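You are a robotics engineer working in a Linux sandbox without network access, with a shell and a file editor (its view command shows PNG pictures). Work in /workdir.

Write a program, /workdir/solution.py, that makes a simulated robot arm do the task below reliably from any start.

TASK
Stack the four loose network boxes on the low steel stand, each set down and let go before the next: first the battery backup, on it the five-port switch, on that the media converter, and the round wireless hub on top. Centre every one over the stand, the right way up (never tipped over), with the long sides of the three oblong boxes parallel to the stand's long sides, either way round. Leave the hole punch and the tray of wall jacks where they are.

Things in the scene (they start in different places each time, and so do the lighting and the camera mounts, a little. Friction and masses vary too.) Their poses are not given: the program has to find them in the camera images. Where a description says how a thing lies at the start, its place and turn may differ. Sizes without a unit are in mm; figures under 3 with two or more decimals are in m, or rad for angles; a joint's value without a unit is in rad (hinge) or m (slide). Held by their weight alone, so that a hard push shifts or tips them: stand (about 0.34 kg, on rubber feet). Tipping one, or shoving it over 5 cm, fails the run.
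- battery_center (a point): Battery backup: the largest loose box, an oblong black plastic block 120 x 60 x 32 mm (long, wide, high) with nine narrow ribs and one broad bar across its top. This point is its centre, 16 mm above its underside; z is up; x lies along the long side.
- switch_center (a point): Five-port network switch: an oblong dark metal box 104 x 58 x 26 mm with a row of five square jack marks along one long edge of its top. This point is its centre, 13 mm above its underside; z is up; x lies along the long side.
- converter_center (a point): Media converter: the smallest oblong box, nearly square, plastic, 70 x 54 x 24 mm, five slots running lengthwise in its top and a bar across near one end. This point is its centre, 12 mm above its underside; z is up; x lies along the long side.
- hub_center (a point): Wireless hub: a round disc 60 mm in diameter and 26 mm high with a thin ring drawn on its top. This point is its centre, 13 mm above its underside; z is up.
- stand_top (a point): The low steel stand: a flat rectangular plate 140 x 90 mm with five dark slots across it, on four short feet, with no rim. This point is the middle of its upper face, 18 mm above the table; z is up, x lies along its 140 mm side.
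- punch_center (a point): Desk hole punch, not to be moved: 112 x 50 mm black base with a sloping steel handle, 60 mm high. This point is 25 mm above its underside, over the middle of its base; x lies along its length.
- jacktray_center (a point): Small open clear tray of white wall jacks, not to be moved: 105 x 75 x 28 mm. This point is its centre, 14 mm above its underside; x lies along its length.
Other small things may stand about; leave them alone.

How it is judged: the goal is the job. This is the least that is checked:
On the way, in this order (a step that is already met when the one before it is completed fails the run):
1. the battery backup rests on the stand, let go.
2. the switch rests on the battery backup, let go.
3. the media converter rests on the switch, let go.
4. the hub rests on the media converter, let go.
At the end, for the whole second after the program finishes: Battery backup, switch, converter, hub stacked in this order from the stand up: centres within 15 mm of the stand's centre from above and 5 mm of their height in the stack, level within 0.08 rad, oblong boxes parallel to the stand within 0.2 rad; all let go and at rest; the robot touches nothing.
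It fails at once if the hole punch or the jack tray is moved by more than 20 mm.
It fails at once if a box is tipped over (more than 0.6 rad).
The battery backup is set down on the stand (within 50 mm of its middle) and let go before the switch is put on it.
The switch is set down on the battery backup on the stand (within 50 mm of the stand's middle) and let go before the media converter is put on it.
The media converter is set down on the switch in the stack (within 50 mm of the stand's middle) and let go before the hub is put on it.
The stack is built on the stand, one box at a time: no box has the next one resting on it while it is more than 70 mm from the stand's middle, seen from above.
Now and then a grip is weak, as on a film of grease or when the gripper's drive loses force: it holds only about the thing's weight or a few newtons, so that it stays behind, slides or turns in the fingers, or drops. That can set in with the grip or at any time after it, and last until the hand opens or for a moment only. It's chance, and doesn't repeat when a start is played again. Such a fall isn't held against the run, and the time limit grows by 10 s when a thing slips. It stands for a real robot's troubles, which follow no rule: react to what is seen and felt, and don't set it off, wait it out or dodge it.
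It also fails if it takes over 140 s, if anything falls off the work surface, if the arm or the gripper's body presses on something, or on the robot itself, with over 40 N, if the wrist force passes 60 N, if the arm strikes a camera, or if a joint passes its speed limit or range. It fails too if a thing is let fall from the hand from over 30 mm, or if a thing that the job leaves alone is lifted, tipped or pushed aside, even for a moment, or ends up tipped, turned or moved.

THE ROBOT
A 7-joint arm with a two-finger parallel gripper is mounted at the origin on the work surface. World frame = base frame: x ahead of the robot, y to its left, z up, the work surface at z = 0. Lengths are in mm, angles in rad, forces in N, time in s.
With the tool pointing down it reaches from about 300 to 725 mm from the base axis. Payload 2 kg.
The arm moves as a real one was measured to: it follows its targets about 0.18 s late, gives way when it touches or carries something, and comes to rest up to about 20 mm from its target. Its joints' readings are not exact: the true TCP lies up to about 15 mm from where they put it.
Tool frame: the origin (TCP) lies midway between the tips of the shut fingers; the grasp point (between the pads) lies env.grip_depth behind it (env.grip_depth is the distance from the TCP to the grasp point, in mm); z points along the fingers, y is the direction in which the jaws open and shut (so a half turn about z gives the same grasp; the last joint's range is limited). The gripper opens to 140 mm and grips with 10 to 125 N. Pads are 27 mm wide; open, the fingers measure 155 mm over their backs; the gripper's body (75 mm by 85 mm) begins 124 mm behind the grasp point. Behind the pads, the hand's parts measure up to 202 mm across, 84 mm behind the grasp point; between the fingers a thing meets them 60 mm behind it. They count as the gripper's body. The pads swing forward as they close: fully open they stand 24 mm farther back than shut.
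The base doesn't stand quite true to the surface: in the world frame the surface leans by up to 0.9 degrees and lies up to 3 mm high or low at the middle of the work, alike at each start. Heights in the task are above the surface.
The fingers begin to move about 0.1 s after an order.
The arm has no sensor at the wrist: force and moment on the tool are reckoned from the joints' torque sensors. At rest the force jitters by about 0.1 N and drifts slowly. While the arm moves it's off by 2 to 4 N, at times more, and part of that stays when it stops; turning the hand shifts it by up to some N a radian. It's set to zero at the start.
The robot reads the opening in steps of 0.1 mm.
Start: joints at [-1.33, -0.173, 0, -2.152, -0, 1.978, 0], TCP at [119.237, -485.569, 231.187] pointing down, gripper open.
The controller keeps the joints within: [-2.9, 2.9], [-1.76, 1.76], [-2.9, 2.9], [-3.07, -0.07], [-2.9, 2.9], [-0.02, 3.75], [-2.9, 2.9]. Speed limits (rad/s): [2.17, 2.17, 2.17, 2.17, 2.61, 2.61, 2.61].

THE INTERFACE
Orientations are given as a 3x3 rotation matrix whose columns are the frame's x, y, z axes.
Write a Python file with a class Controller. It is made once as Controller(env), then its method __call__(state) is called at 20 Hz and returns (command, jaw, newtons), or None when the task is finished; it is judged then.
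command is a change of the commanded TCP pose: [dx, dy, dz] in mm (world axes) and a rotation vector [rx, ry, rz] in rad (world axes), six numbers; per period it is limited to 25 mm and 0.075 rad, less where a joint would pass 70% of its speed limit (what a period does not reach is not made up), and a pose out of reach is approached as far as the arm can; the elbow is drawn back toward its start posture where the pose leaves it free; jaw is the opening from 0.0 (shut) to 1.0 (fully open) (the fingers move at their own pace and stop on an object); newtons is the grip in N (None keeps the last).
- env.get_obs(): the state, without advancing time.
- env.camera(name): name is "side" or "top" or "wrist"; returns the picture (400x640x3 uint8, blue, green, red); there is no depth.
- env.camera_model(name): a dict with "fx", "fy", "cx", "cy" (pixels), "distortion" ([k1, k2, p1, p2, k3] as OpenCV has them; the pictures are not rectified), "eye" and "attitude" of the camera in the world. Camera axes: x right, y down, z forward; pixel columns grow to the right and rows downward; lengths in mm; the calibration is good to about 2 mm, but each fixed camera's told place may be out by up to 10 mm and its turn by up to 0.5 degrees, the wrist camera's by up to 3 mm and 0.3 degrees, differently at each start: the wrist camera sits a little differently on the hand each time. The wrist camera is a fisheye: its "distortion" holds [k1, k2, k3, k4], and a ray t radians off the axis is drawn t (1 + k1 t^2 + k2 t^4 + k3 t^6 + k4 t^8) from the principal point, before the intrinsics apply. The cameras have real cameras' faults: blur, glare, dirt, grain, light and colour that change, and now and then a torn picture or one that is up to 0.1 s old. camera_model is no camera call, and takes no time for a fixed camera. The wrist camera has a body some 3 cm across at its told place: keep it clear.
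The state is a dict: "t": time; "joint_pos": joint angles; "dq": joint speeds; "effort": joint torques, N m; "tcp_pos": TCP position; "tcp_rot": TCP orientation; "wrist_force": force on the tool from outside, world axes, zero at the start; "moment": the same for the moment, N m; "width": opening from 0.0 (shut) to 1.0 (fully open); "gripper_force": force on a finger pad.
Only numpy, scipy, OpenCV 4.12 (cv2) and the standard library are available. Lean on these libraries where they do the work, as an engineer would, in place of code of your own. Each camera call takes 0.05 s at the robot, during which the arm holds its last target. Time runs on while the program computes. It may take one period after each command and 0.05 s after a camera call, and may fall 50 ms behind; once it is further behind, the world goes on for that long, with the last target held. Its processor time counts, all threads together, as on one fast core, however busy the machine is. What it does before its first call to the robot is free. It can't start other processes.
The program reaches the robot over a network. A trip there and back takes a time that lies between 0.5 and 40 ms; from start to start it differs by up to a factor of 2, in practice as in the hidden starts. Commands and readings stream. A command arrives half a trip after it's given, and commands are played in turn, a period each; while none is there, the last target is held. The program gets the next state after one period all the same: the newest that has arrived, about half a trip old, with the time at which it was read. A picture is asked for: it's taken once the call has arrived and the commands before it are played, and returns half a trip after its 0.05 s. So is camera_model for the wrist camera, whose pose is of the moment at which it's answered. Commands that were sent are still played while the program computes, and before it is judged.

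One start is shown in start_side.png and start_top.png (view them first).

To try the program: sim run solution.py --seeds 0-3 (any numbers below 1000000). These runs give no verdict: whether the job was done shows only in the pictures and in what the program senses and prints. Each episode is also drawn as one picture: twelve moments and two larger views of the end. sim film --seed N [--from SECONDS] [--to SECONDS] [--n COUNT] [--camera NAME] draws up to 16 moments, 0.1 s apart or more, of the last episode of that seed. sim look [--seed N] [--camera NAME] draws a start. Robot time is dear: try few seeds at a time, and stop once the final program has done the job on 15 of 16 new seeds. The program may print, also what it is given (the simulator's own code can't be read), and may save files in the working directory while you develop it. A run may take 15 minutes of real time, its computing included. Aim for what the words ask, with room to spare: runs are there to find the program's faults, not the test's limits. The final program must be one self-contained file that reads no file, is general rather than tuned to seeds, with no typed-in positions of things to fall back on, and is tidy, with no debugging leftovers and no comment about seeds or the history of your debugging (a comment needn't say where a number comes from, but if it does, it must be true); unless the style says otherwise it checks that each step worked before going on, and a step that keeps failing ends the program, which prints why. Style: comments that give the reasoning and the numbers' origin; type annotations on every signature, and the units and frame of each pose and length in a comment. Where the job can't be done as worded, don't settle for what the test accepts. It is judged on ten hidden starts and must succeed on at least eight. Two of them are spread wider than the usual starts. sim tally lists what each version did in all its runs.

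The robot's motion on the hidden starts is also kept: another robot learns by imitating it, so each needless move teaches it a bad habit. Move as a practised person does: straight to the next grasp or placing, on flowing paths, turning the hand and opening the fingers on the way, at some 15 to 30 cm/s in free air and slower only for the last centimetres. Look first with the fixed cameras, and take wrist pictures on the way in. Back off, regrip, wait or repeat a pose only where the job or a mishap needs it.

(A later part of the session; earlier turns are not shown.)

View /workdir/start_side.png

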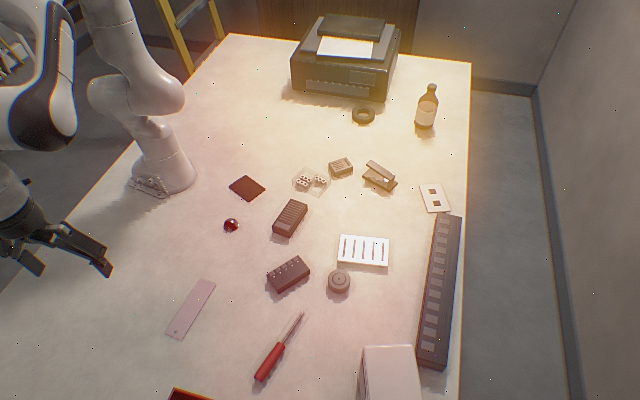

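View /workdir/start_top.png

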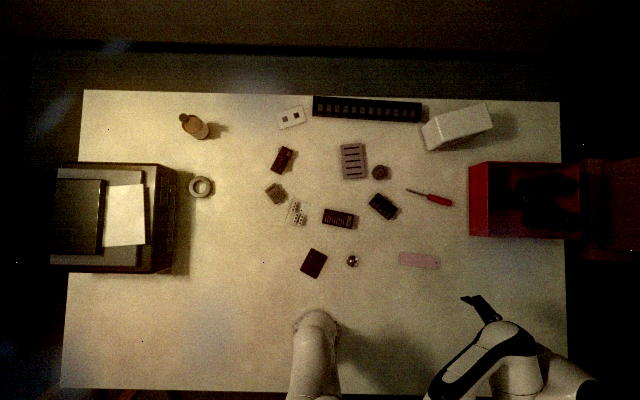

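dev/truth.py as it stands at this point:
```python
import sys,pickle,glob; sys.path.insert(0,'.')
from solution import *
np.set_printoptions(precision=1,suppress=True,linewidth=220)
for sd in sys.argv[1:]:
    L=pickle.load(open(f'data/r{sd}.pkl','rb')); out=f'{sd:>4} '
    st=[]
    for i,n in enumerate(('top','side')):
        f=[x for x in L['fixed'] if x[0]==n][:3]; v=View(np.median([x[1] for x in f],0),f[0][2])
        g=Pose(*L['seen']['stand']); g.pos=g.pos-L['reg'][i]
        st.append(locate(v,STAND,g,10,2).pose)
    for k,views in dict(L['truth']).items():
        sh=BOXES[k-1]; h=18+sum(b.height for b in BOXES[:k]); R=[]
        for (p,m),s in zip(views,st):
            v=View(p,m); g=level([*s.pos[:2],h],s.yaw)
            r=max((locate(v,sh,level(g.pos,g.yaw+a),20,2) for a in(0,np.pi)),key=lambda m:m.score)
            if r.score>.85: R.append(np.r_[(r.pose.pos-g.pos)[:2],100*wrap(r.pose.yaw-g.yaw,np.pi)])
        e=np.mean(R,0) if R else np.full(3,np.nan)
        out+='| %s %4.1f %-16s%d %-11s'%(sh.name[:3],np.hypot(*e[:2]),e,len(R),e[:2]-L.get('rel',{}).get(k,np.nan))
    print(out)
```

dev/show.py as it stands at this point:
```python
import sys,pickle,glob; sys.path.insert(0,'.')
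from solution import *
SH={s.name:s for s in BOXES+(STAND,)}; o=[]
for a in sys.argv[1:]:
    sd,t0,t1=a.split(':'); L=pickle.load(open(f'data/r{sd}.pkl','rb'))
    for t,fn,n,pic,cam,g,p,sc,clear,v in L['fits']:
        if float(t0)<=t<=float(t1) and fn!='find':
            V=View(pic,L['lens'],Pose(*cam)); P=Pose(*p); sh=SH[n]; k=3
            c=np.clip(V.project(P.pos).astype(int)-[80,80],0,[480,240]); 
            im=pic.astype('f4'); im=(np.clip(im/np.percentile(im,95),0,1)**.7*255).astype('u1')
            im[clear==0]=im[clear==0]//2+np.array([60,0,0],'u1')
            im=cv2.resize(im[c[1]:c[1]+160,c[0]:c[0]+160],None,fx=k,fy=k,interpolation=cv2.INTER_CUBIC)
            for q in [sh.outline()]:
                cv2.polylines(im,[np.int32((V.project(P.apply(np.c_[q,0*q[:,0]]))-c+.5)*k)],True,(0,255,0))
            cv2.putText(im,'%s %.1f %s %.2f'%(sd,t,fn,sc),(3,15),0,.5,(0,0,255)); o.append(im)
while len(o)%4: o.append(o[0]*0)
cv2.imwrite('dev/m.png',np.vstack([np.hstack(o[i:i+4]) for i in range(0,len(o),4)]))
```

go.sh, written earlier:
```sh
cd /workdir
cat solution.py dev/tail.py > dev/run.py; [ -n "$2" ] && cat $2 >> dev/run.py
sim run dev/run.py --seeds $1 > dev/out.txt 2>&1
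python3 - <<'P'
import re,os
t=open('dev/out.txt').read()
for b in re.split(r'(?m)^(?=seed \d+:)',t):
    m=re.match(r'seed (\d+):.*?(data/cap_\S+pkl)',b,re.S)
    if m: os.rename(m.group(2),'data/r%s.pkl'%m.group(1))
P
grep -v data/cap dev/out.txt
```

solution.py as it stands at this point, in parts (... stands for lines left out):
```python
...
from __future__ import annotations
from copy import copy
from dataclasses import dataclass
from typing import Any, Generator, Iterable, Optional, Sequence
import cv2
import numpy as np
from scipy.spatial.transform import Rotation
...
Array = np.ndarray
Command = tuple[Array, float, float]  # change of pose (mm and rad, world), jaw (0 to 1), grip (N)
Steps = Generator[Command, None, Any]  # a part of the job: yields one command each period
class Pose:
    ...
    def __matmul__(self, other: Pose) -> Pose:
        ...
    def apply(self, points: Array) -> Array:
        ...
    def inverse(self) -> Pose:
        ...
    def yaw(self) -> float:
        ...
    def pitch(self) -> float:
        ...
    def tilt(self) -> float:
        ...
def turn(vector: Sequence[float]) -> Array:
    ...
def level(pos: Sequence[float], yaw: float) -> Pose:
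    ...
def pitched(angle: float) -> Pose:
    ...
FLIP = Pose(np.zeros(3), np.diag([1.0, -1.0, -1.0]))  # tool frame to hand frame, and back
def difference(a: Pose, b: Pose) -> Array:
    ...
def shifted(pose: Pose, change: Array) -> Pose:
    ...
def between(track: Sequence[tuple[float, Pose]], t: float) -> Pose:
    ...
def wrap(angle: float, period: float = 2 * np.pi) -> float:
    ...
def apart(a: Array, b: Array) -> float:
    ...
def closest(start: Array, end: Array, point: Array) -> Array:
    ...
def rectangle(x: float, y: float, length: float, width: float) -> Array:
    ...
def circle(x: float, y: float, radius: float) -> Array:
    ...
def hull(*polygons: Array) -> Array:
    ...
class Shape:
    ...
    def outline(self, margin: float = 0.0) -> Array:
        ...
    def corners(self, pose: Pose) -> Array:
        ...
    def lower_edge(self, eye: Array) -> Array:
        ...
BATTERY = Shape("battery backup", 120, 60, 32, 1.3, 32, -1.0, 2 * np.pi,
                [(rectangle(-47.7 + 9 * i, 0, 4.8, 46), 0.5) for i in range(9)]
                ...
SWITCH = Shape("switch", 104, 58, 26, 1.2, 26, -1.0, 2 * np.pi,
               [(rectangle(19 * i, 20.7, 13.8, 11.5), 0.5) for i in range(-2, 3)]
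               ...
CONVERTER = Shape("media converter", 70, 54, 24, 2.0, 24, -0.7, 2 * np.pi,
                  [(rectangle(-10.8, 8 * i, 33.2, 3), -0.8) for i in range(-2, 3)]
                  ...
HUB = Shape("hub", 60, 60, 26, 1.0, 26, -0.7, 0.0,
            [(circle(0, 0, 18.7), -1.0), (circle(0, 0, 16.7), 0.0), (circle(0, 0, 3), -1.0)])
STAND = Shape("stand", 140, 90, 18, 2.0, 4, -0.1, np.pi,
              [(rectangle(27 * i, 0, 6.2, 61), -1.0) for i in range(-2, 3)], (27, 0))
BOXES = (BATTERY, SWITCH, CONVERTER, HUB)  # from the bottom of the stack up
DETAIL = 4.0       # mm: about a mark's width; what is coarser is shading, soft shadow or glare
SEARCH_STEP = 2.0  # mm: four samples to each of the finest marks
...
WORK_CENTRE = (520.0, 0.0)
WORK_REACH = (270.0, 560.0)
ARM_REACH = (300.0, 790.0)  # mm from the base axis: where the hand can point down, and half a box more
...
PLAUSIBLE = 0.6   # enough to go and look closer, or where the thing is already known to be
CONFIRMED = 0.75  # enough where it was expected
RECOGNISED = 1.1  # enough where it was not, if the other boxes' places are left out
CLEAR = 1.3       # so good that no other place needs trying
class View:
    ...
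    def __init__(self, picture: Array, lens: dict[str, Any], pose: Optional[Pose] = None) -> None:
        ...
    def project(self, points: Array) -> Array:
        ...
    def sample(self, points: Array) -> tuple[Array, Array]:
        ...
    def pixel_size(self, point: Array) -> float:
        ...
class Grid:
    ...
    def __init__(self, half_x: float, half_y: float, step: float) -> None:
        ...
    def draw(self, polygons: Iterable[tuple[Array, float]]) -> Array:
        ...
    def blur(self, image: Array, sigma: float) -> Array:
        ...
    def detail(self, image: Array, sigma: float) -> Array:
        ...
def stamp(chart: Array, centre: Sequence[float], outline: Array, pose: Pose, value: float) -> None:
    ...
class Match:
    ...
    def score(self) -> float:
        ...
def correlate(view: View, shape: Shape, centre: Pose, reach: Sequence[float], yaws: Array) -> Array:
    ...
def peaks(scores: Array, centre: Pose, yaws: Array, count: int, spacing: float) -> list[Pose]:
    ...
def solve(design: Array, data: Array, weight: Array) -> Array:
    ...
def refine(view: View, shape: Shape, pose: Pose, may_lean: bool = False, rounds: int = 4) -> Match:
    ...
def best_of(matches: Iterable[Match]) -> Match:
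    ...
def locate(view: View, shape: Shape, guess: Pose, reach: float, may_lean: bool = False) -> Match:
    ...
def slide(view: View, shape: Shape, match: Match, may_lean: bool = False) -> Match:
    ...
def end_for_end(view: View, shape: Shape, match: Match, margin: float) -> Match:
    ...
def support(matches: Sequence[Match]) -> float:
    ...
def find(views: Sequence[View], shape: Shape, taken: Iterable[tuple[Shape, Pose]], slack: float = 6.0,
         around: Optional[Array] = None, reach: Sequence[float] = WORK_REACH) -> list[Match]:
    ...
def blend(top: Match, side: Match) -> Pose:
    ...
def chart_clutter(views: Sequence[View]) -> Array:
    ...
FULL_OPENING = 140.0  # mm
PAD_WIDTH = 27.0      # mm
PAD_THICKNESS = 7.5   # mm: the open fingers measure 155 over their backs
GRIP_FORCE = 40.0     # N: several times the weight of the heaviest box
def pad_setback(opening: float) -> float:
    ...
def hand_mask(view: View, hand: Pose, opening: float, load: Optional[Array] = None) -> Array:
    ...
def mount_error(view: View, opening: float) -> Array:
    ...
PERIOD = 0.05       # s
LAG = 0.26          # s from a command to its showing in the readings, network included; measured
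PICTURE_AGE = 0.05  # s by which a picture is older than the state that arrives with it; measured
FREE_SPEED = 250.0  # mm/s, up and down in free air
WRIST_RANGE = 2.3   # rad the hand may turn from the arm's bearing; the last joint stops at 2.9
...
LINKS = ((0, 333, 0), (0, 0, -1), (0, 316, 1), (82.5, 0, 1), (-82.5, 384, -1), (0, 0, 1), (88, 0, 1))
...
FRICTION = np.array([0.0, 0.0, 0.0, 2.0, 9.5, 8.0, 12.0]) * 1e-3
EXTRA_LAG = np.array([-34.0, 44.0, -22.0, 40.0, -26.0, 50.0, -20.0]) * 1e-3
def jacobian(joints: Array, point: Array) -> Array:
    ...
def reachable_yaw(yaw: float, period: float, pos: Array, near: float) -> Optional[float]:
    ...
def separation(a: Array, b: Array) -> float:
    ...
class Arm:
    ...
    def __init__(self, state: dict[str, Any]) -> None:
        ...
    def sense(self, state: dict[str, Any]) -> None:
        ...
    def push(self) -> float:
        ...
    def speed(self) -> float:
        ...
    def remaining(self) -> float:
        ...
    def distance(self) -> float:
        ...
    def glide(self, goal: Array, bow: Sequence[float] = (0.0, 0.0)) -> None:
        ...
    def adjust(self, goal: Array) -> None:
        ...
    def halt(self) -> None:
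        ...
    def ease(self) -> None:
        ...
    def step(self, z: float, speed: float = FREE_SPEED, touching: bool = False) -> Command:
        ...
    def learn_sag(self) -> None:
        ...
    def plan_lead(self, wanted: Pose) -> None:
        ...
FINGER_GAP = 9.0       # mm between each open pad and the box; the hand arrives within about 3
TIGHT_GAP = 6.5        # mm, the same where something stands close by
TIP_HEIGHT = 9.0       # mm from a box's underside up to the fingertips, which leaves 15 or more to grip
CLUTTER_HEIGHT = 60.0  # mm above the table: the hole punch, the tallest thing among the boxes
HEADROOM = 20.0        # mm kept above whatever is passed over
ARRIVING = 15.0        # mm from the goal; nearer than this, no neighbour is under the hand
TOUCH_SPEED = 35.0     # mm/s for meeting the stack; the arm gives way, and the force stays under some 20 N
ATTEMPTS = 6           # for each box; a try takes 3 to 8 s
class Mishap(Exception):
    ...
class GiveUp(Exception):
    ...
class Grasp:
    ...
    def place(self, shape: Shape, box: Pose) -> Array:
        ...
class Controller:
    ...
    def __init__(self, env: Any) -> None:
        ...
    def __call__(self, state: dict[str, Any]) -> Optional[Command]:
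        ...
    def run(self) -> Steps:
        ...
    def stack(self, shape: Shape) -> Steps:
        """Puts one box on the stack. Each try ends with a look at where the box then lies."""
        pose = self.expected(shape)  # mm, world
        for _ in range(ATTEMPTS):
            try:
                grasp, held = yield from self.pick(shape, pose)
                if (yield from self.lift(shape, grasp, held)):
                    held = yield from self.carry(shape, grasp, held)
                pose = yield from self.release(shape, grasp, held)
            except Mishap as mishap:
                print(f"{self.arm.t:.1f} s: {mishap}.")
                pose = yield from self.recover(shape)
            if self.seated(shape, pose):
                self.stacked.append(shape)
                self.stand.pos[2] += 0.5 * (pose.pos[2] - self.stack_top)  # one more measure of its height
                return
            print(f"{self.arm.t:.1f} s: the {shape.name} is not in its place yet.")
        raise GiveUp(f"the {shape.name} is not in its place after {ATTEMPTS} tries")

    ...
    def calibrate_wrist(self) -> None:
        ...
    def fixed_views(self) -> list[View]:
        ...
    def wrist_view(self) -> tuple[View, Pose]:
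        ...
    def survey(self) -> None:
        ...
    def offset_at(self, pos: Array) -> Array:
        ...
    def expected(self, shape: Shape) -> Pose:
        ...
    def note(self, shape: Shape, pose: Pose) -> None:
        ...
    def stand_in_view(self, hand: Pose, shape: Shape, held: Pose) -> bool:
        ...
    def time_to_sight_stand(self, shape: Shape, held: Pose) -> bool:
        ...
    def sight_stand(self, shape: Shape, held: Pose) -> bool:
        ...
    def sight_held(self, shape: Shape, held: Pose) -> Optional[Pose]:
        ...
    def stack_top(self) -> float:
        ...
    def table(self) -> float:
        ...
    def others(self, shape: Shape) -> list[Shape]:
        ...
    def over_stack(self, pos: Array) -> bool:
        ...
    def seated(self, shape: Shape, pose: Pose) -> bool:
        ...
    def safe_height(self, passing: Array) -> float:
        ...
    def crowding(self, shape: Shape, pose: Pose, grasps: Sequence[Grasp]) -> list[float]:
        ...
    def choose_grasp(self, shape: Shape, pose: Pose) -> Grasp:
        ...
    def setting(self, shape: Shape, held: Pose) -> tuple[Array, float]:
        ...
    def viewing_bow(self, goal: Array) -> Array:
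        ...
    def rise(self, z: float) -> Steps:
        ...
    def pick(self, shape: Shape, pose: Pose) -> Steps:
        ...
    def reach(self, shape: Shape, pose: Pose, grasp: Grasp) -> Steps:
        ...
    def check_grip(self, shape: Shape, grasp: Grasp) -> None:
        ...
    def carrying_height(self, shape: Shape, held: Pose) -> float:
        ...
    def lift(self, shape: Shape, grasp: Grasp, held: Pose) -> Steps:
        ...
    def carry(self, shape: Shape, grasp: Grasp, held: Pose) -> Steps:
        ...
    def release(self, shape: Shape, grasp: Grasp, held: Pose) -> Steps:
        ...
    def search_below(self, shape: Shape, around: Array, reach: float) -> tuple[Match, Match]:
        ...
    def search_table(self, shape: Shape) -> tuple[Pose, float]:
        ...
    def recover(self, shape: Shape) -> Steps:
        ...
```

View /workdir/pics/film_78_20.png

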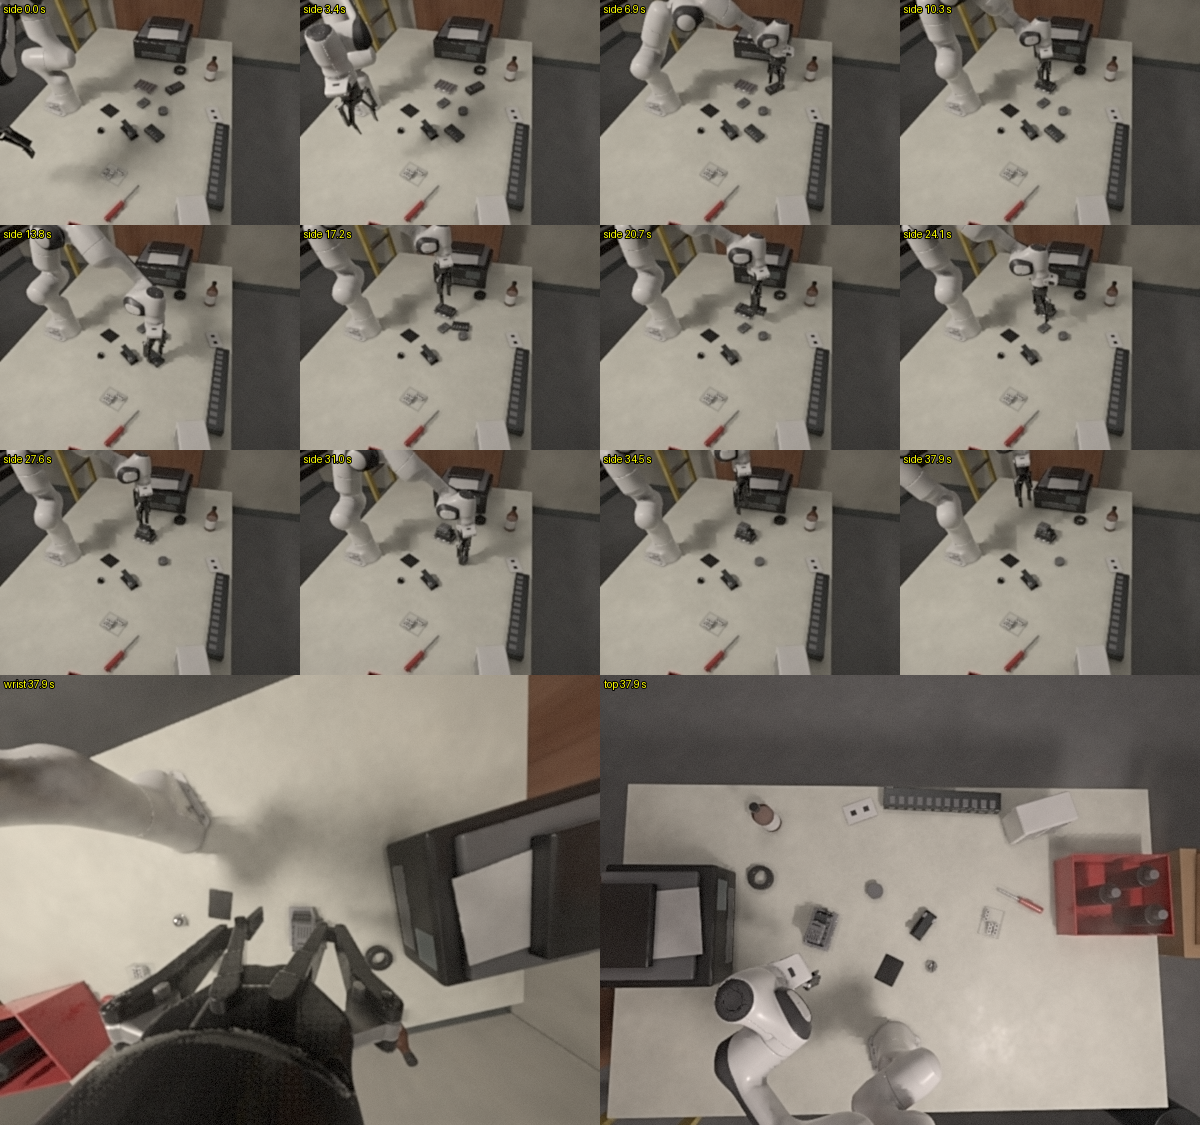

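```bash
cd /workdir && python3 - <<'E'
s=open('solution.py').read()
def R(a,b):
    global s
    assert s.count(a)==1,(s.count(a),a); s=s.replace(a,b)
R('''                self.stacked.append(shape)
''','''                print(f"{self.arm.t:.1f} s: the {shape.name} is on the stack, "
                      f"{apart(pose.pos, self.stand.pos):.0f} mm from its middle as measured.")
                self.stacked.append(shape)
''')
open('solution.py','w').write(s)
E
cat > dev/slack.py <<'E'
TRUTH=1
_D=Controller
class Controller(_D):
    plan={1:0,3:3}; on=False; n=0
    def __call__(s,st):
        k=len(s.stacked)
        if s.phase=='lift' and k in s.plan:
            s.n+=1
            if s.n>s.plan[k]: del s.plan[k]; s.on=True; s.n=0
        if s.phase!='lift': s.on=False
        if s.on: st=dict(st,gripper_force=6.)
        return super().__call__(st)
E
bash dev/go.sh 100 dev/slack.py; python3 dev/truth.py 100; bash dev/go.sh 101-103; python3 dev/truth.py 101 102 103
```

```text
seed 100: ran (34.51 s, 1.46 s of it while the program computed)
  peaks (forces smoothed over 0.04 s; joint_speed as a share of its limit): {'wrist_N': 10.2, 'joint_speed': 0.44}
  printed:
      4.3 reach bat d= [7.6 7.8 0.5] yaw 0.00 tilt [0. 0.] fit 0.60 0.82 seen 1.00 v [129. 194. -94.] 43ms
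      5.0 reach bat d= [0.3 1.3 2. ] yaw 0.00 tilt [-0.  0.] fit 0.70 0.92 seen 1.00 v [  26.   84. -144.] 52ms
      == gripped: track [ 0.6 -0. ] w 118.2 held [-0.4  0.  36.9] gap 9.0 shift 0.0
      7.7 held (array([-0.5,  0.1,  1.5]), -0.0) 34ms
      9.2 release bat d= [-0.2 -0.1 -0. ] yaw -0.00 tilt [-0.  0.] fit 0.64 0.93 seen 0.95 v [ 7. -5.  6.] 36ms
      == placed: push 6 track [1.3 0.1] box-target [ 1.1 -0.1  2.8]
    9.2 s: the battery backup is on the stack, 1 mm from its middle as measured.
      10.8 reach swi d= [-1.  -1.7  4.7] yaw 0.02 tilt [-0. -0.] fit 0.64 0.95 seen 1.00 v [-107.  -41. -112.] 44ms
      == gripped: track [0.2 0.5] w 55.9 held [ 0.4  0.  16.4] gap 9.0 shift 0.0
    12.0 s: the grip on the switch is slack; taking it again.
      12.7 release swi d= [ 0.8 -0.1  3.2] yaw 0.00 tilt [-0.  0.] fit 0.60 0.95 seen 0.86 v [ 1. -2. -6.] 28ms
      == placed: push 4 track [-0.2  0.8] box-target [-213.7  -93.7  -47.7]
    12.7 s: the switch is not in its place yet.
      12.8 reach swi d= [ 0.  -0.   1.6] yaw 0.00 tilt [-0.  0.] fit 0.60 0.95 seen 0.86 v [ 0. -0. -3.] 32ms
      == gripped: track [0.1 0. ] w 56.0 held [-0.   0.  19.4] gap 9.0 shift 0.0
      14.8 held (array([0.4, 1. , 1.4]), -0.0) 29ms
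      16.0 release swi d= [ 1.9 -1.1 -2.4] yaw -0.00 tilt [ 0. -0.] fit 0.60 0.96 seen 0.87 v [ 20. -14.  19.] 27ms
      == placed: push 6 track [-3.4  4.3] box-target [-1.5  2.9  2.6]
    16.0 s: the switch is on the stack, 3 mm from its middle as measured.
      18.8 reach med d= [ 2.6  5.  -0.8] yaw 0.01 tilt [ 0. -0.] fit 0.39 0.87 seen 0.98 v [ -26.   78. -125.] 44ms
      == gripped: track [-1.6 -1.8] w 51.9 held [ 2.3  0.  14.9] gap 9.0 shift 0.0
      22.6 held (array([2. , 1. , 3.3]), -0.0) 23ms
      23.8 release med d= [ 2.6 -0.  -1.6] yaw -0.01 tilt [-0. -0.] fit 0.56 0.97 seen 0.92 v [19. -1. 14.] 32ms
      == placed: push 5 track [-6.5  1.3] box-target [-3.6  1.3  1.3]
    23.8 s: the media converter is on the stack, 4 mm from its middle as measured.
      25.1 reach hub d= [ 0.7 -3.7  2.6] yaw -0.00 tilt [-0.  0.] fit 0.46 0.93 seen 1.00 v [  49.   90. -194.] 8ms
      == gripped: track [ 1.2 -1.3] w 57.2 held [-1.5  0.  14.3] gap 9.0 shift 0.0
    26.7 s: the grip on the hub is slack; taking it again.
      28.0 release hub d= [0.3 0.6 0.9] yaw 0.00 tilt [-0.  0.] fit 0.48 0.95 seen 0.99 v [ 0.  0. -0.] 8ms
      == placed: push 3 track [-5.5  0.6] box-target [  68.7  129.2 -101.5]
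    28.0 s: the hub is not in its place yet.
      28.0 reach hub d= [0.  0.  0.4] yaw 0.00 tilt [-0.  0.] fit 0.47 0.94 seen 0.99 v [ 0.  0. -0.] 8ms
      == gripped: track [ 1.9 -0.9] w 57.1 held [-2.2  0.  13.7] gap 9.0 shift 0.0
      29.7 held (array([0.9, 0.8, 1.2]), -0.01) 20ms
      31.0 release hub d= [ 0.5 -0.1 -0.2] yaw 0.00 tilt [-0.  0.] fit 0.54 0.97 seen 1.00 v [2. 3. 2.] 15ms
      == placed: push 9 track [-1.2 -0.4] box-target [-0.7 -0.5  0.2]
    31.0 s: the hub is on the stack, 1 mm from its middle as measured.
    All four boxes are stacked.
    t 31.5667 {'bat': array([8. , 9.1, 1.5]), 'swi': array([6.9, 7.3, 4.3]), 'med': array([10.4, 13.7,  1.6]), 'hub': array([8.8, 5.7, 3.7])}
seed 100 drawn, picture: /workdir/pics/film_79_100.png
1 run
 100 | hub  2.8 [ 2.1  1.8 -1.3]2 [2.8 2.3]  
seed 101: ran (31.06 s, 1.72 s of it while the program computed)
  peaks (forces smoothed over 0.04 s; joint_speed as a share of its limit): {'wrist_N': 9.24, 'joint_speed': 0.56}
  printed:
      4.0 reach bat d= [ 0.2 -0.7  5.7] yaw 0.02 tilt [ 0. -0.] fit 0.70 0.94 seen 0.26 v [ 181.  187. -133.] 55ms
      4.7 reach bat d= [ 3.  -1.5 -0.9] yaw -0.00 tilt [0. 0.] fit 0.70 0.96 seen 0.97 v [  52.   73. -131.] 31ms
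      == gripped: track [0.2 0. ] w 58.2 held [-0.2  0.  23.3] gap 9.0 shift 0.0
      7.2 held (array([0.9, 0.5, 2.1]), -0.0) 32ms
      8.6 release bat d= [ 1.5 -0.5  0.3] yaw -0.00 tilt [ 0. -0.] fit 0.71 0.92 seen 0.85 v [ 32. -13.  32.] 31ms
      == placed: push 8 track [-1.1  0.2] box-target [ 0.4 -0.2  2.4]
    8.6 s: the battery backup is on the stack, 1 mm from its middle as measured.
      10.4 reach swi d= [-2.1 -1.4  2.2] yaw 0.02 tilt [ 0. -0.] fit 0.60 0.92 seen 1.00 v [-103.  -58. -111.] 27ms
      == gripped: track [-0.7  0.4] w 55.9 held [ 0.8  0.  15.7] gap 9.0 shift 0.0
      13.2 held (array([0.8, 0.2, 1.5]), -0.0) 28ms
      14.5 release swi d= [ 0.5 -0.   0. ] yaw 0.00 tilt [-0. -0.] fit 0.62 0.94 seen 0.88 v [24. -9. 25.] 28ms
      == placed: push 9 track [-2.   2.1] box-target [-1.5  1.9 -0. ]
    14.5 s: the switch is on the stack, 2 mm from its middle as measured.
      16.1 reach med d= [3.9 1.8 0.4] yaw 0.02 tilt [-0.  0.] fit 0.47 0.96 seen 0.99 v [ -70.   75. -137.] 24ms
      == gripped: track [-0.6 -0.5] w 51.7 held [ 0.8  0.  13.8] gap 9.0 shift 0.0
      18.7 held (array([0.6, 0.3, 2. ]), -0.0) 24ms
      19.8 release med d= [ 1.2 -0.6 -0.4] yaw 0.00 tilt [-0.  0.] fit 0.58 0.95 seen 0.93 v [16. -4. 16.] 31ms
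      == placed: push 7 track [-2.2 -1.1] box-target [-1.  -1.5  2.1]
    19.8 s: the media converter is on the stack, 2 mm from its middle as measured.
      22.3 reach hub d= [ 2.7  6.7 -0.7] yaw -0.00 tilt [-0. -0.] fit 0.50 0.86 seen 0.96 v [ -25.   92. -120.] 7ms
      22.8 reach hub d= [ 0.4  1.1 -2. ] yaw -0.00 tilt [ 0. -0.] fit 0.52 0.83 seen 0.99 v [11. 21. 14.] 11ms
      == gripped: track [-1.   0.1] w 57.6 held [ 1.   0.  19.9] gap 9.0 shift 0.0
      26.4 held (array([0.4, 0.3, 3.4]), -0.0) 22ms
      27.5 release hub d= [ 1.2  0.4 -0.4] yaw -0.00 tilt [-0.  0.] fit 0.46 0.90 seen 0.97 v [16.  4. 14.] 11ms
      == placed: push 7 track [-5.4  1. ] box-target [-3.9  1.4  1. ]
    27.5 s: the hub is on the stack, 4 mm from its middle as measured.
    All four boxes are stacked.
    t 28.1417 {'bat': array([ 3.1, -2.2,  2.8]), 'swi': array([ 1. , -3.5,  4.2]), 'med': array([ 6.5, -0.8,  3.4]), 'hub': array([8.2, 6.4, 1.7])}
seed 102: ran (33.74 s, 1.99 s of it while the program computed)
  peaks (forces smoothed over 0.04 s; joint_speed as a share of its limit): {'wrist_N': 9.58, 'joint_speed': 0.47}
  printed:
      4.2 reach bat d= [ -3.7 -10.    3.3] yaw 0.03 tilt [0. 0.] fit 0.68 0.95 seen 1.00 v [228.  95. -98.] 31ms
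      4.9 reach bat d= [ 1.  -0.4  1.4] yaw -0.01 tilt [0. 0.] fit 0.63 0.93 seen 0.89 v [  76.   31. -130.] 31ms
      == gripped: track [-0. -1.] w 58.3 held [-0.7  0.  24.1] gap 9.0 shift 0.0
      8.1 sight_stand sta d= [-0.9  7.4 -4.2] yaw 0.03 tilt [-0. -0.] fit 0.55 0.91 seen 1.00 v [-77. 261.   3.] 43ms
      8.3 sight_stand sta d= [-3.  -0.4 -0.7] yaw -0.01 tilt [-0. -0.] fit 0.64 0.96 seen 1.00 v [-52. 150.   5.] 47ms
      8.9 held (array([-0.9, -0.1,  0. ]), 0.01) 31ms
      10.5 release bat d= [ 0.5 -0.2 -1.6] yaw -0.00 tilt [0. 0.] fit 0.61 0.92 seen 0.86 v [22.  4. 17.] 32ms
      == placed: push 5 track [0.  0.4] box-target [ 0.4  0.2 -0.3]
    10.5 s: the battery backup is on the stack, 0 mm from its middle as measured.
      12.6 reach swi d= [-1.1  4.7  0.1] yaw 0.02 tilt [ 0. -0.] fit 0.48 0.92 seen 0.94 v [  12.  -62. -157.] 28ms
      == gripped: track [ 1.5 -1.6] w 56.0 held [-2.1  0.  17.5] gap 9.0 shift 0.0
      15.7 held (array([ 0.7, -0.2, -0.8]), 0.0) 31ms
      16.9 release swi d= [ 1.1  0.2 -0.7] yaw 0.00 tilt [-0. -0.] fit 0.54 0.93 seen 0.87 v [ 1. -1.  0.] 27ms
      == placed: push 4 track [-0.8  0.2] box-target [ 0.3  0.3 -0.3]
    16.9 s: the switch is on the stack, 0 mm from its middle as measured.
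      19.2 reach med d= [-1.2  1.8  0.4] yaw 0.03 tilt [-0. -0.] fit 0.37 0.86 seen 1.00 v [   9.  -96. -126.] 46ms
      == gripped: track [ 1.4 -0.4] w 52.0 held [-1.3  0.  15.6] gap 9.0 shift 0.0
      22.8 held (array([1.4, 0.2, 1.6]), 0.0) 25ms
      23.9 release med d= [ 1.9  0.1 -1. ] yaw -0.00 tilt [-0. -0.] fit 0.41 0.92 seen 0.92 v [0. 0. 1.] 19ms
      == placed: push 11 track [-1.6 -0.4] box-target [ 0.3 -0.4  1.2]
    23.9 s: the media converter is on the stack, 0 mm from its middle as measured.
      25.2 reach hub d= [ 0.6  2.9 -1.5] yaw 0.00 tilt [-0. -0.] fit 0.52 0.93 seen 1.00 v [  66.   -4. -206.] 8ms
      == gripped: track [1.4 1.2] w 57.4 held [-1.6  0.  15.4] gap 9.0 shift 0.0
    26.8 s: the grip on the hub is slack; taking it again.
      27.3 release hub d= [ 2.   0.2 -0.4] yaw -0.00 tilt [ 0. -0.] fit 0.37 0.77 seen 0.97 v [-3. -7. -4.] 39ms
      == placed: push 1 track [0.2 0.6] box-target [ 145.3    9.  -102.4]
    27.3 s: the hub is not in its place yet.
      27.4 reach hub d= [ 0.   0.  -0.3] yaw -0.00 tilt [0. 0.] fit 0.36 0.79 seen 0.97 v [-2. -6. -4.] 39ms
      == gripped: track [ 1.1 -0.9] w 57.5 held [-0.9  0.  15.7] gap 9.0 shift 0.0
      29.3 held (array([ 0.7, -0.1,  1.5]), 0.0) 25ms
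      30.5 release hub d= [ 0.1  0.  -0.1] yaw 0.00 tilt [-0. -0.] fit 0.36 0.86 seen 0.98 v [-2.  4.  0.] 35ms
      == placed: push 7 track [-0. -1.] box-target [ 0.  -0.9 -1. ]
    30.5 s: the hub is on the stack, 1 mm from its middle as measured.
    All four boxes are stacked.
    t 31.1083 {'bat': array([ -2.7, -10.4,   2.8]), 'sta': array([ 1. , -1.7,  0.4]), 'swi': array([-2.8, -3.5,  2.3]), 'med': array([-3.8, -5. ,  2.7]), 'hub': array([ 0.3, -0. ,  0.2])}
seed 103: ran (35.14 s, 2.02 s of it while the program computed)
  peaks (forces smoothed over 0.04 s; joint_speed as a share of its limit): {'wrist_N': 9.58, 'joint_speed': 0.58}
  printed:
      3.6 reach bat d= [  2.7 -22.2   6.8] yaw 0.01 tilt [0. 0.] fit 0.71 0.93 seen 0.96 v [ 268.  136. -113.] 30ms
      4.2 reach bat d= [ 1.7 -0.5  2.7] yaw -0.01 tilt [0. 0.] fit 0.77 0.95 seen 0.88 v [  58.    1. -132.] 35ms
      == gripped: track [ 1.5 -1.1] w 58.3 held [-0.6  0.  26.2] gap 6.5 shift 0.0
      8.8 sight_stand sta d= [ 6.6  4.1 -5.1] yaw 0.00 tilt [-0.  0.] fit 0.68 0.98 seen 0.79 v [ 32. 248.   2.] 41ms
      9.4 held (array([-0.8,  0.4,  1. ]), -0.0) 33ms
      11.0 release bat d= [ 1.3  0.  -1.2] yaw -0.00 tilt [-0.  0.] fit 0.79 0.98 seen 0.83 v [10. 16. 12.] 32ms
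      == placed: push 9 track [ 1.7 -0.4] box-target [ 2.9 -0.2 -0.7]
    11.0 s: the battery backup is on the stack, 3 mm from its middle as measured.
      12.7 reach swi d= [ 1.8  0.3 -2.6] yaw 0.01 tilt [0. 0.] fit 0.68 0.96 seen 1.00 v [ 24. -87. -72.] 27ms
      == gripped: track [-0.3  0.4] w 55.9 held [-0.3  0.  16.8] gap 6.5 shift 0.0
      15.5 held (array([0.1, 0.5, 0.6]), 0.0) 28ms
      16.9 release swi d= [ 1.1  0.4 -0.3] yaw -0.00 tilt [-0.  0.] fit 0.62 0.97 seen 0.87 v [15.  9. 16.] 32ms
      == placed: push 4 track [ 0.4 -1.3] box-target [ 1.4 -0.8 -0. ]
    16.9 s: the switch is on the stack, 2 mm from its middle as measured.
      19.7 reach med d= [ 0.5 -0.1 -0.6] yaw 0.01 tilt [0. 0.] fit 0.44 0.98 seen 1.00 v [  -8.  -84. -119.] 31ms
      == gripped: track [-0.4 -0. ] w 67.8 held [ 0.4  0.  16.5] gap 9.0 shift 0.0
      23.6 held (array([ 1.2, -0.9,  0. ]), -0.0) 36ms
      25.0 release med d= [ 1.1  0.1 -1.6] yaw -0.01 tilt [ 0. -0.] fit 0.48 0.90 seen 0.98 v [12.  2. 11.] 28ms
      == placed: push 4 track [-1.8 -1.5] box-target [-0.5 -1.4 -0.9]
    25.0 s: the media converter is on the stack, 1 mm from its middle as measured.
      27.3 reach hub d= [ 2.   2.5 -0.4] yaw 0.00 tilt [-0.  0.] fit 0.55 0.90 seen 1.00 v [ -40.  -66. -108.] 8ms
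      == gripped: track [-1.5  0.3] w 57.4 held [ 0.8  0.  18. ] gap 9.0 shift 0.0
      30.6 held (array([ 0.3,  0.1, -0.3]), -0.0) 26ms
      31.8 release hub d= [ 0.8 -0.6 -1.6] yaw 0.00 tilt [-0. -0.] fit 0.47 0.86 seen 0.99 v [13.  0. 10.] 11ms
      == placed: push 7 track [-3.6 -1. ] box-target [-2.6 -1.5 -1.2]
    31.8 s: the hub is on the stack, 3 mm from its middle as measured.
    All four boxes are stacked.
    t 32.4417 {'bat': array([  4.4, -22.7,   5.7]), 'sta': array([ 11.4, -18.6,   3.2]), 'swi': array([ 12.8, -18.5,   1.8]), 'med': array([  8.4, -20.9,   3.8]), 'hub': array([ 11.2, -17.9,   3.3])}
seed 101 drawn, picture: /workdir/pics/film_82_101.png
seed 102 drawn, picture: /workdir/pics/film_82_102.png
seed 103 drawn, picture: /workdir/pics/film_82_103.png
3 run
 101 | bat  1.2 [-0.5 -1.  -1.9]2 [-1.  -0.8]| swi  3.5 [-3.1  1.6 -1.3]2 [-1.6 -0.4]| med 11.7 [-11.7   0.1  -3.3]2 [-10.7   1.7]| hub  4.5 [-4.3  1.4  0.1]2 [-0.4 -0. ]
 102 | bat  nan [nan nan nan]   0 [nan nan]  | swi  0.5 [ 0.1  0.5 -1.4]1 [-0.2  0.2]| med  4.5 [ 2.6 -3.7  0.9]2 [ 2.3 -3.3]| hub  5.3 [ 2.4 -4.7  0. ]1 [ 2.4 -3.8]
 103 | bat  nan [nan nan nan]   0 [nan nan]  | swi  1.6 [ 0.3  1.6 -4.1]2 [-1.1  2.4]| med  nan [nan nan nan]   0 [nan nan]  | hub  6.4 [-5.1 -3.8  0.3]1 [-2.5 -2.3]
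```

```bash
cd /workdir && python3 dev/show.py 101:16:20 101:27:28 100:23:24 102:23:24 103:24.5:25.5 100:9:9.5 101:8.5:9
```

View /workdir/dev/m.png

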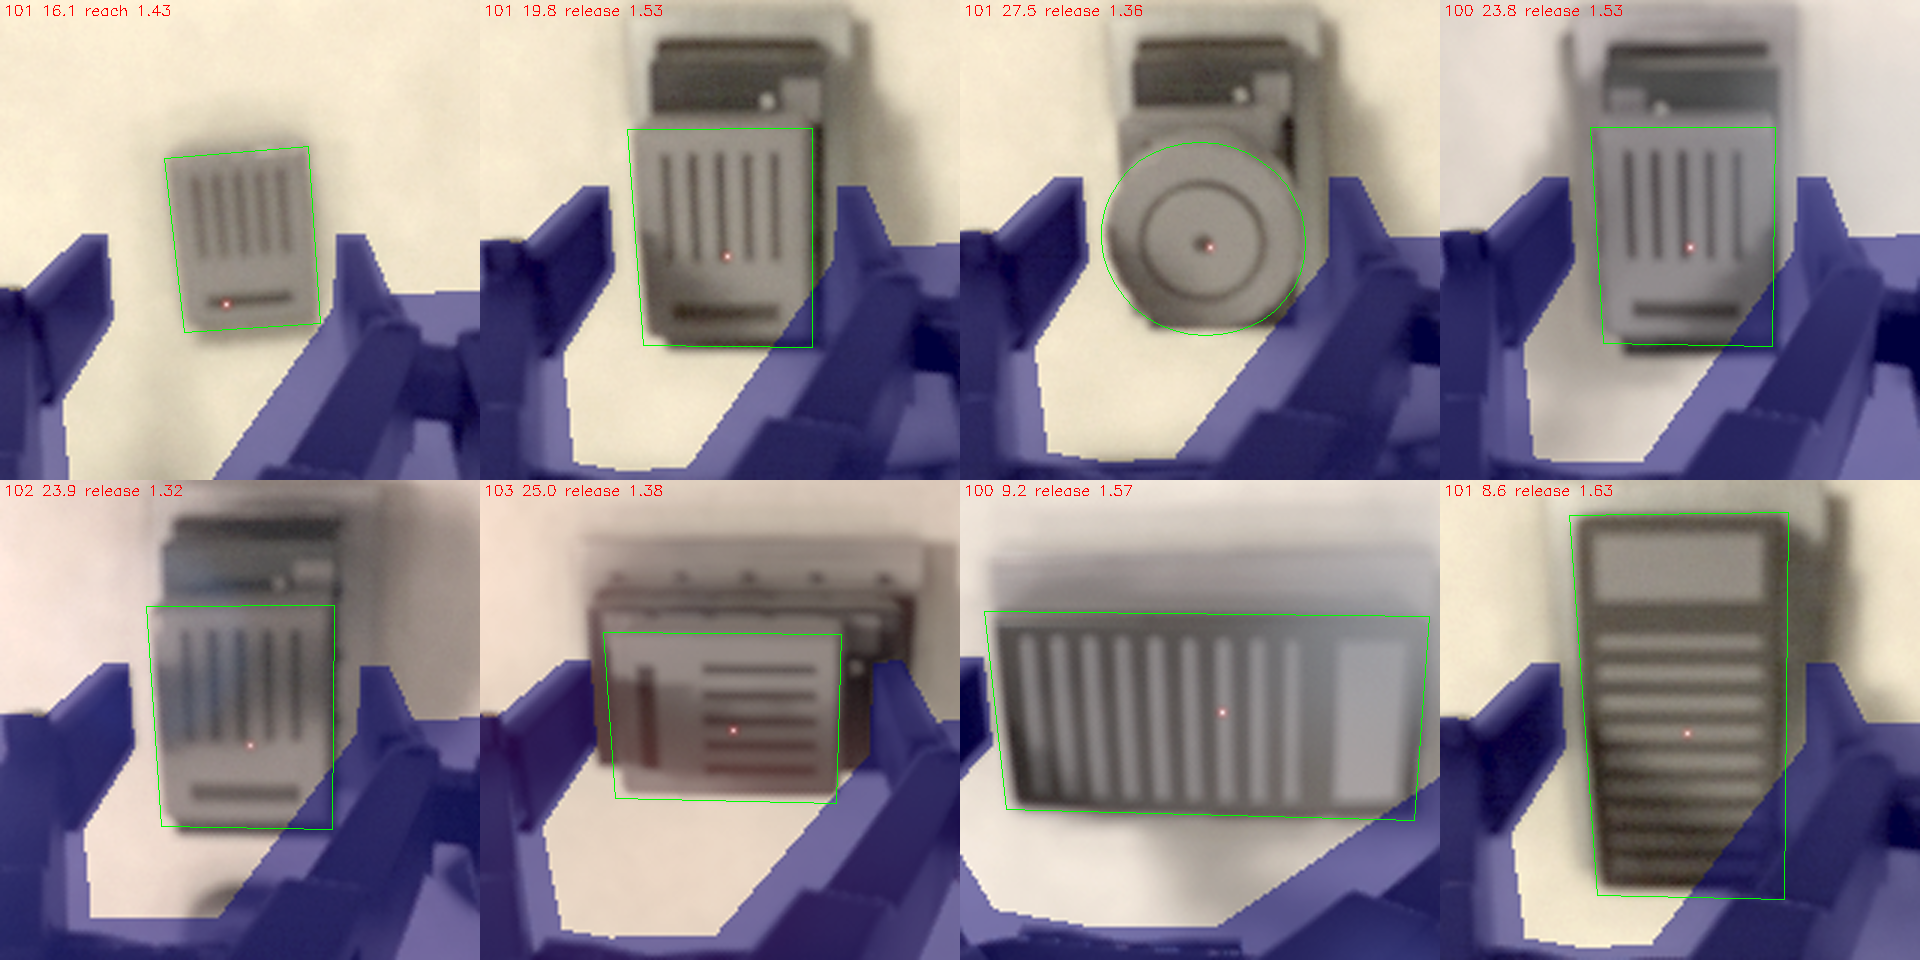

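```bash
cd /workdir && python3 - <<'E'
import ast,re
s=open('solution.py').read(); t=ast.parse(s)
for n in ast.walk(t):
    if isinstance(n,ast.FunctionDef):
        if n.returns is None or any(a.annotation is None and a.arg!='self' for a in n.args.args): print('unannotated',n.name)
names=[n.name for n in ast.walk(t) if isinstance(n,(ast.FunctionDef,ast.ClassDef))]+[x.id for n in t.body if isinstance(n,ast.Assign) for x in n.targets]+[a.asname or a.name for n in t.body if isinstance(n,(ast.Import,ast.ImportFrom)) for a in n.names]
print('unused',[n for n in names if len(re.findall(r'\b%s\b'%n,s))<2]); print(max(map(len,s.splitlines())),len(s.splitlines()))
E
grep -ni "seed\|debug\|open(" solution.py; sed -n '/^class Controller/,/def calibrate_wrist/p;/    def reach(/,/def check_grip/p' solution.py
```

```text
unused ['Controller', '__matmul__', '__call__', 'annotations']
120 1283
class Controller:
    """The job, written as a generator that gives one command for each call."""

    def __init__(self, env: Any) -> None:
        self.env = env
        self.job: Optional[Steps] = None
        self.registration = np.zeros((2, 3))  # shifts that make the top and side cameras agree: mm, world
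        self.seen: dict[Shape, Pose] = {}     # where the fixed cameras saw each thing: mm, world
        self.offsets: dict[Shape, Array] = {}  # from there to where the wrist camera saw it: mm, world
        self.stacked: list[Shape] = []
        self.doubted: set[Shape] = set()             # boxes whose place is only a guess
        self.refuted: list[tuple[Shape, Pose]] = []  # where the fixed cameras saw a box that is none: mm, world

    def __call__(self, state: dict[str, Any]) -> Optional[Command]:
        if self.job is None:
            self.arm = Arm(state)
            self.job = self.run()
        else:
            self.arm.sense(state)
        return next(self.job, None)

    def run(self) -> Steps:
        try:
            self.calibrate_wrist()
            self.survey()
            for shape in BOXES:
                yield from self.stack(shape)
            yield from self.rise(self.stack_top + 45)
            print("All four boxes are stacked.")
        except GiveUp as reason:
            print(f"Stopped: {reason}.")

    def stack(self, shape: Shape) -> Steps:
        """Puts one box on the stack. Each try ends with a look at where the box then lies."""
        pose = self.expected(shape)  # mm, world
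        for _ in range(ATTEMPTS):
            try:
                grasp, held = yield from self.pick(shape, pose)
                if (yield from self.lift(shape, grasp, held)):
                    held = yield from self.carry(shape, grasp, held)
                pose = yield from self.release(shape, grasp, held)
            except Mishap as mishap:
                print(f"{self.arm.t:.1f} s: {mishap}.")
                pose = yield from self.recover(shape)
            if self.seated(shape, pose):
                print(f"{self.arm.t:.1f} s: the {shape.name} is on the stack, "
                      f"{apart(pose.pos, self.stand.pos):.0f} mm from its middle as measured.")
                self.stacked.append(shape)
                self.stand.pos[2] += 0.5 * (pose.pos[2] - self.stack_top)  # one more measure of its height
                return
            print(f"{self.arm.t:.1f} s: the {shape.name} is not in its place yet.")
        raise GiveUp(f"the {shape.name} is not in its place after {ATTEMPTS} tries")

    # ---- looking

    def calibrate_wrist(self) -> None:
    def reach(self, shape: Shape, pose: Pose, grasp: Grasp) -> Steps:
        """Brings the open fingers round a box in one arc, correcting its pose (mm, world) with
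        the wrist camera on the way, and returns that pose."""
        arm = self.arm
        cruise = max(arm.z, self.stack_top + 45, pose.pos[2] + 45, self.table + CLUTTER_HEIGHT + 55)  # mm, world
        if separation(grasp.place(shape, pose), arm.place) > grasp.gap:
            # The fingers may still flank the box they let go of, and must first rise above it.
            flanked = max(pose.pos[2], self.stack_top if self.over_stack(arm.place) else self.table)
            while arm.z < flanked + 3:
                yield arm.step(cruise)
        arm.glide(grasp.place(shape, pose))
        arm.jaw = min(grasp.span + 2 * grasp.gap, FULL_OPENING)
        # The look that counts is taken nearly overhead and slow, where a stale picture does little
        # harm. For the first box, the cameras' offset is unknown, and a look from afar comes first.
        look_within, looks, sure = (12.0 if self.offsets else 110.0), 0, False
        deadline = arm.t + arm.duration.max() + 6
        while True:
            if not sure and arm.distance < look_within:
                view, _ = self.wrist_view()
                match = locate(view, shape, pose, 40.0 if looks or not self.offsets else 22.0,
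                               may_lean=pose.tilt > 0.1)
                match = end_for_end(view, shape, match, 1.1)  # the fixed cameras can get this wrong
                looks += 1
                if match.score > (CONFIRMED if shape in self.doubted or look_within > 20 else PLAUSIBLE):
                    self.doubted.discard(shape)
                    change = match.pose.pos - pose.pos
                    # A surprise may be a stale or torn picture, and is checked by another.
                    sure = look_within < 20 and np.linalg.norm(change[:2]) < 7 and abs(change[2]) < 8
                    pose = Pose(pose.pos + change * [1, 1, 0.6], match.pose.rot)  # height is the least sure
                    arm.adjust(grasp.place(shape, pose))
                elif looks >= 2:
                    self.doubted.add(shape)
                look_within = 12.0 if look_within > 20 else 8.0
                if not sure and looks >= 5:
                    if shape in self.doubted:
                        self.refuted.append((shape, level(pose.pos - self.offset_at(pose.pos), pose.yaw)))
                    raise Mishap(f"the {shape.name} is not where it was expected")
            depth = pose.pos[2] - shape.height + TIP_HEIGHT - pad_setback(grasp.span)  # mm, world: TCP at the grip
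            height = arm.pose.pos[2] - depth
            # Down a slope of about 1 in 3, clear of everything; what is only guessed at may be something taller.
            if arm.remaining > ARRIVING or shape in self.doubted:
                floor = self.safe_height(closest(arm.place[:2], arm.goal[:2], self.stand.pos[:2]))
                z = min(cruise, max(floor, pose.pos[2] + 40) + 0.35 * max(arm.remaining - ARRIVING, 0.0))
            elif arm.z > pose.pos[2] + 4 and not (sure and arm.remaining < 4 and arm.stray < grasp.gap - 3):
                z = pose.pos[2] + 14  # the fingertips pass the box's top only once they are lined up
            else:
                z = depth
                if abs(arm.z - depth) < 1 and height < 6:  # the rest is covered while the fingers start
                    return pose
            if arm.remaining < ARRIVING and height < CLUTTER_HEIGHT and arm.climb <= 0 and arm.push > 7:
                arm.ease()
                if height > 10:
                    raise Mishap(f"the fingers met something on the way down to the {shape.name}")
                arm.z += 5  # they are round the box, but on what it lies on: grip a little higher
                return pose
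            if arm.t > deadline:
                raise Mishap(f"the hand does not get to the {shape.name}")
            slowing = np.clip(45 + 1.6 * (arm.z - depth), 45, 180)  # mm/s
            yield arm.step(z, FREE_SPEED if arm.remaining > ARRIVING else slowing)

    def check_grip(self, shape: Shape, grasp: Grasp) -> None:
```

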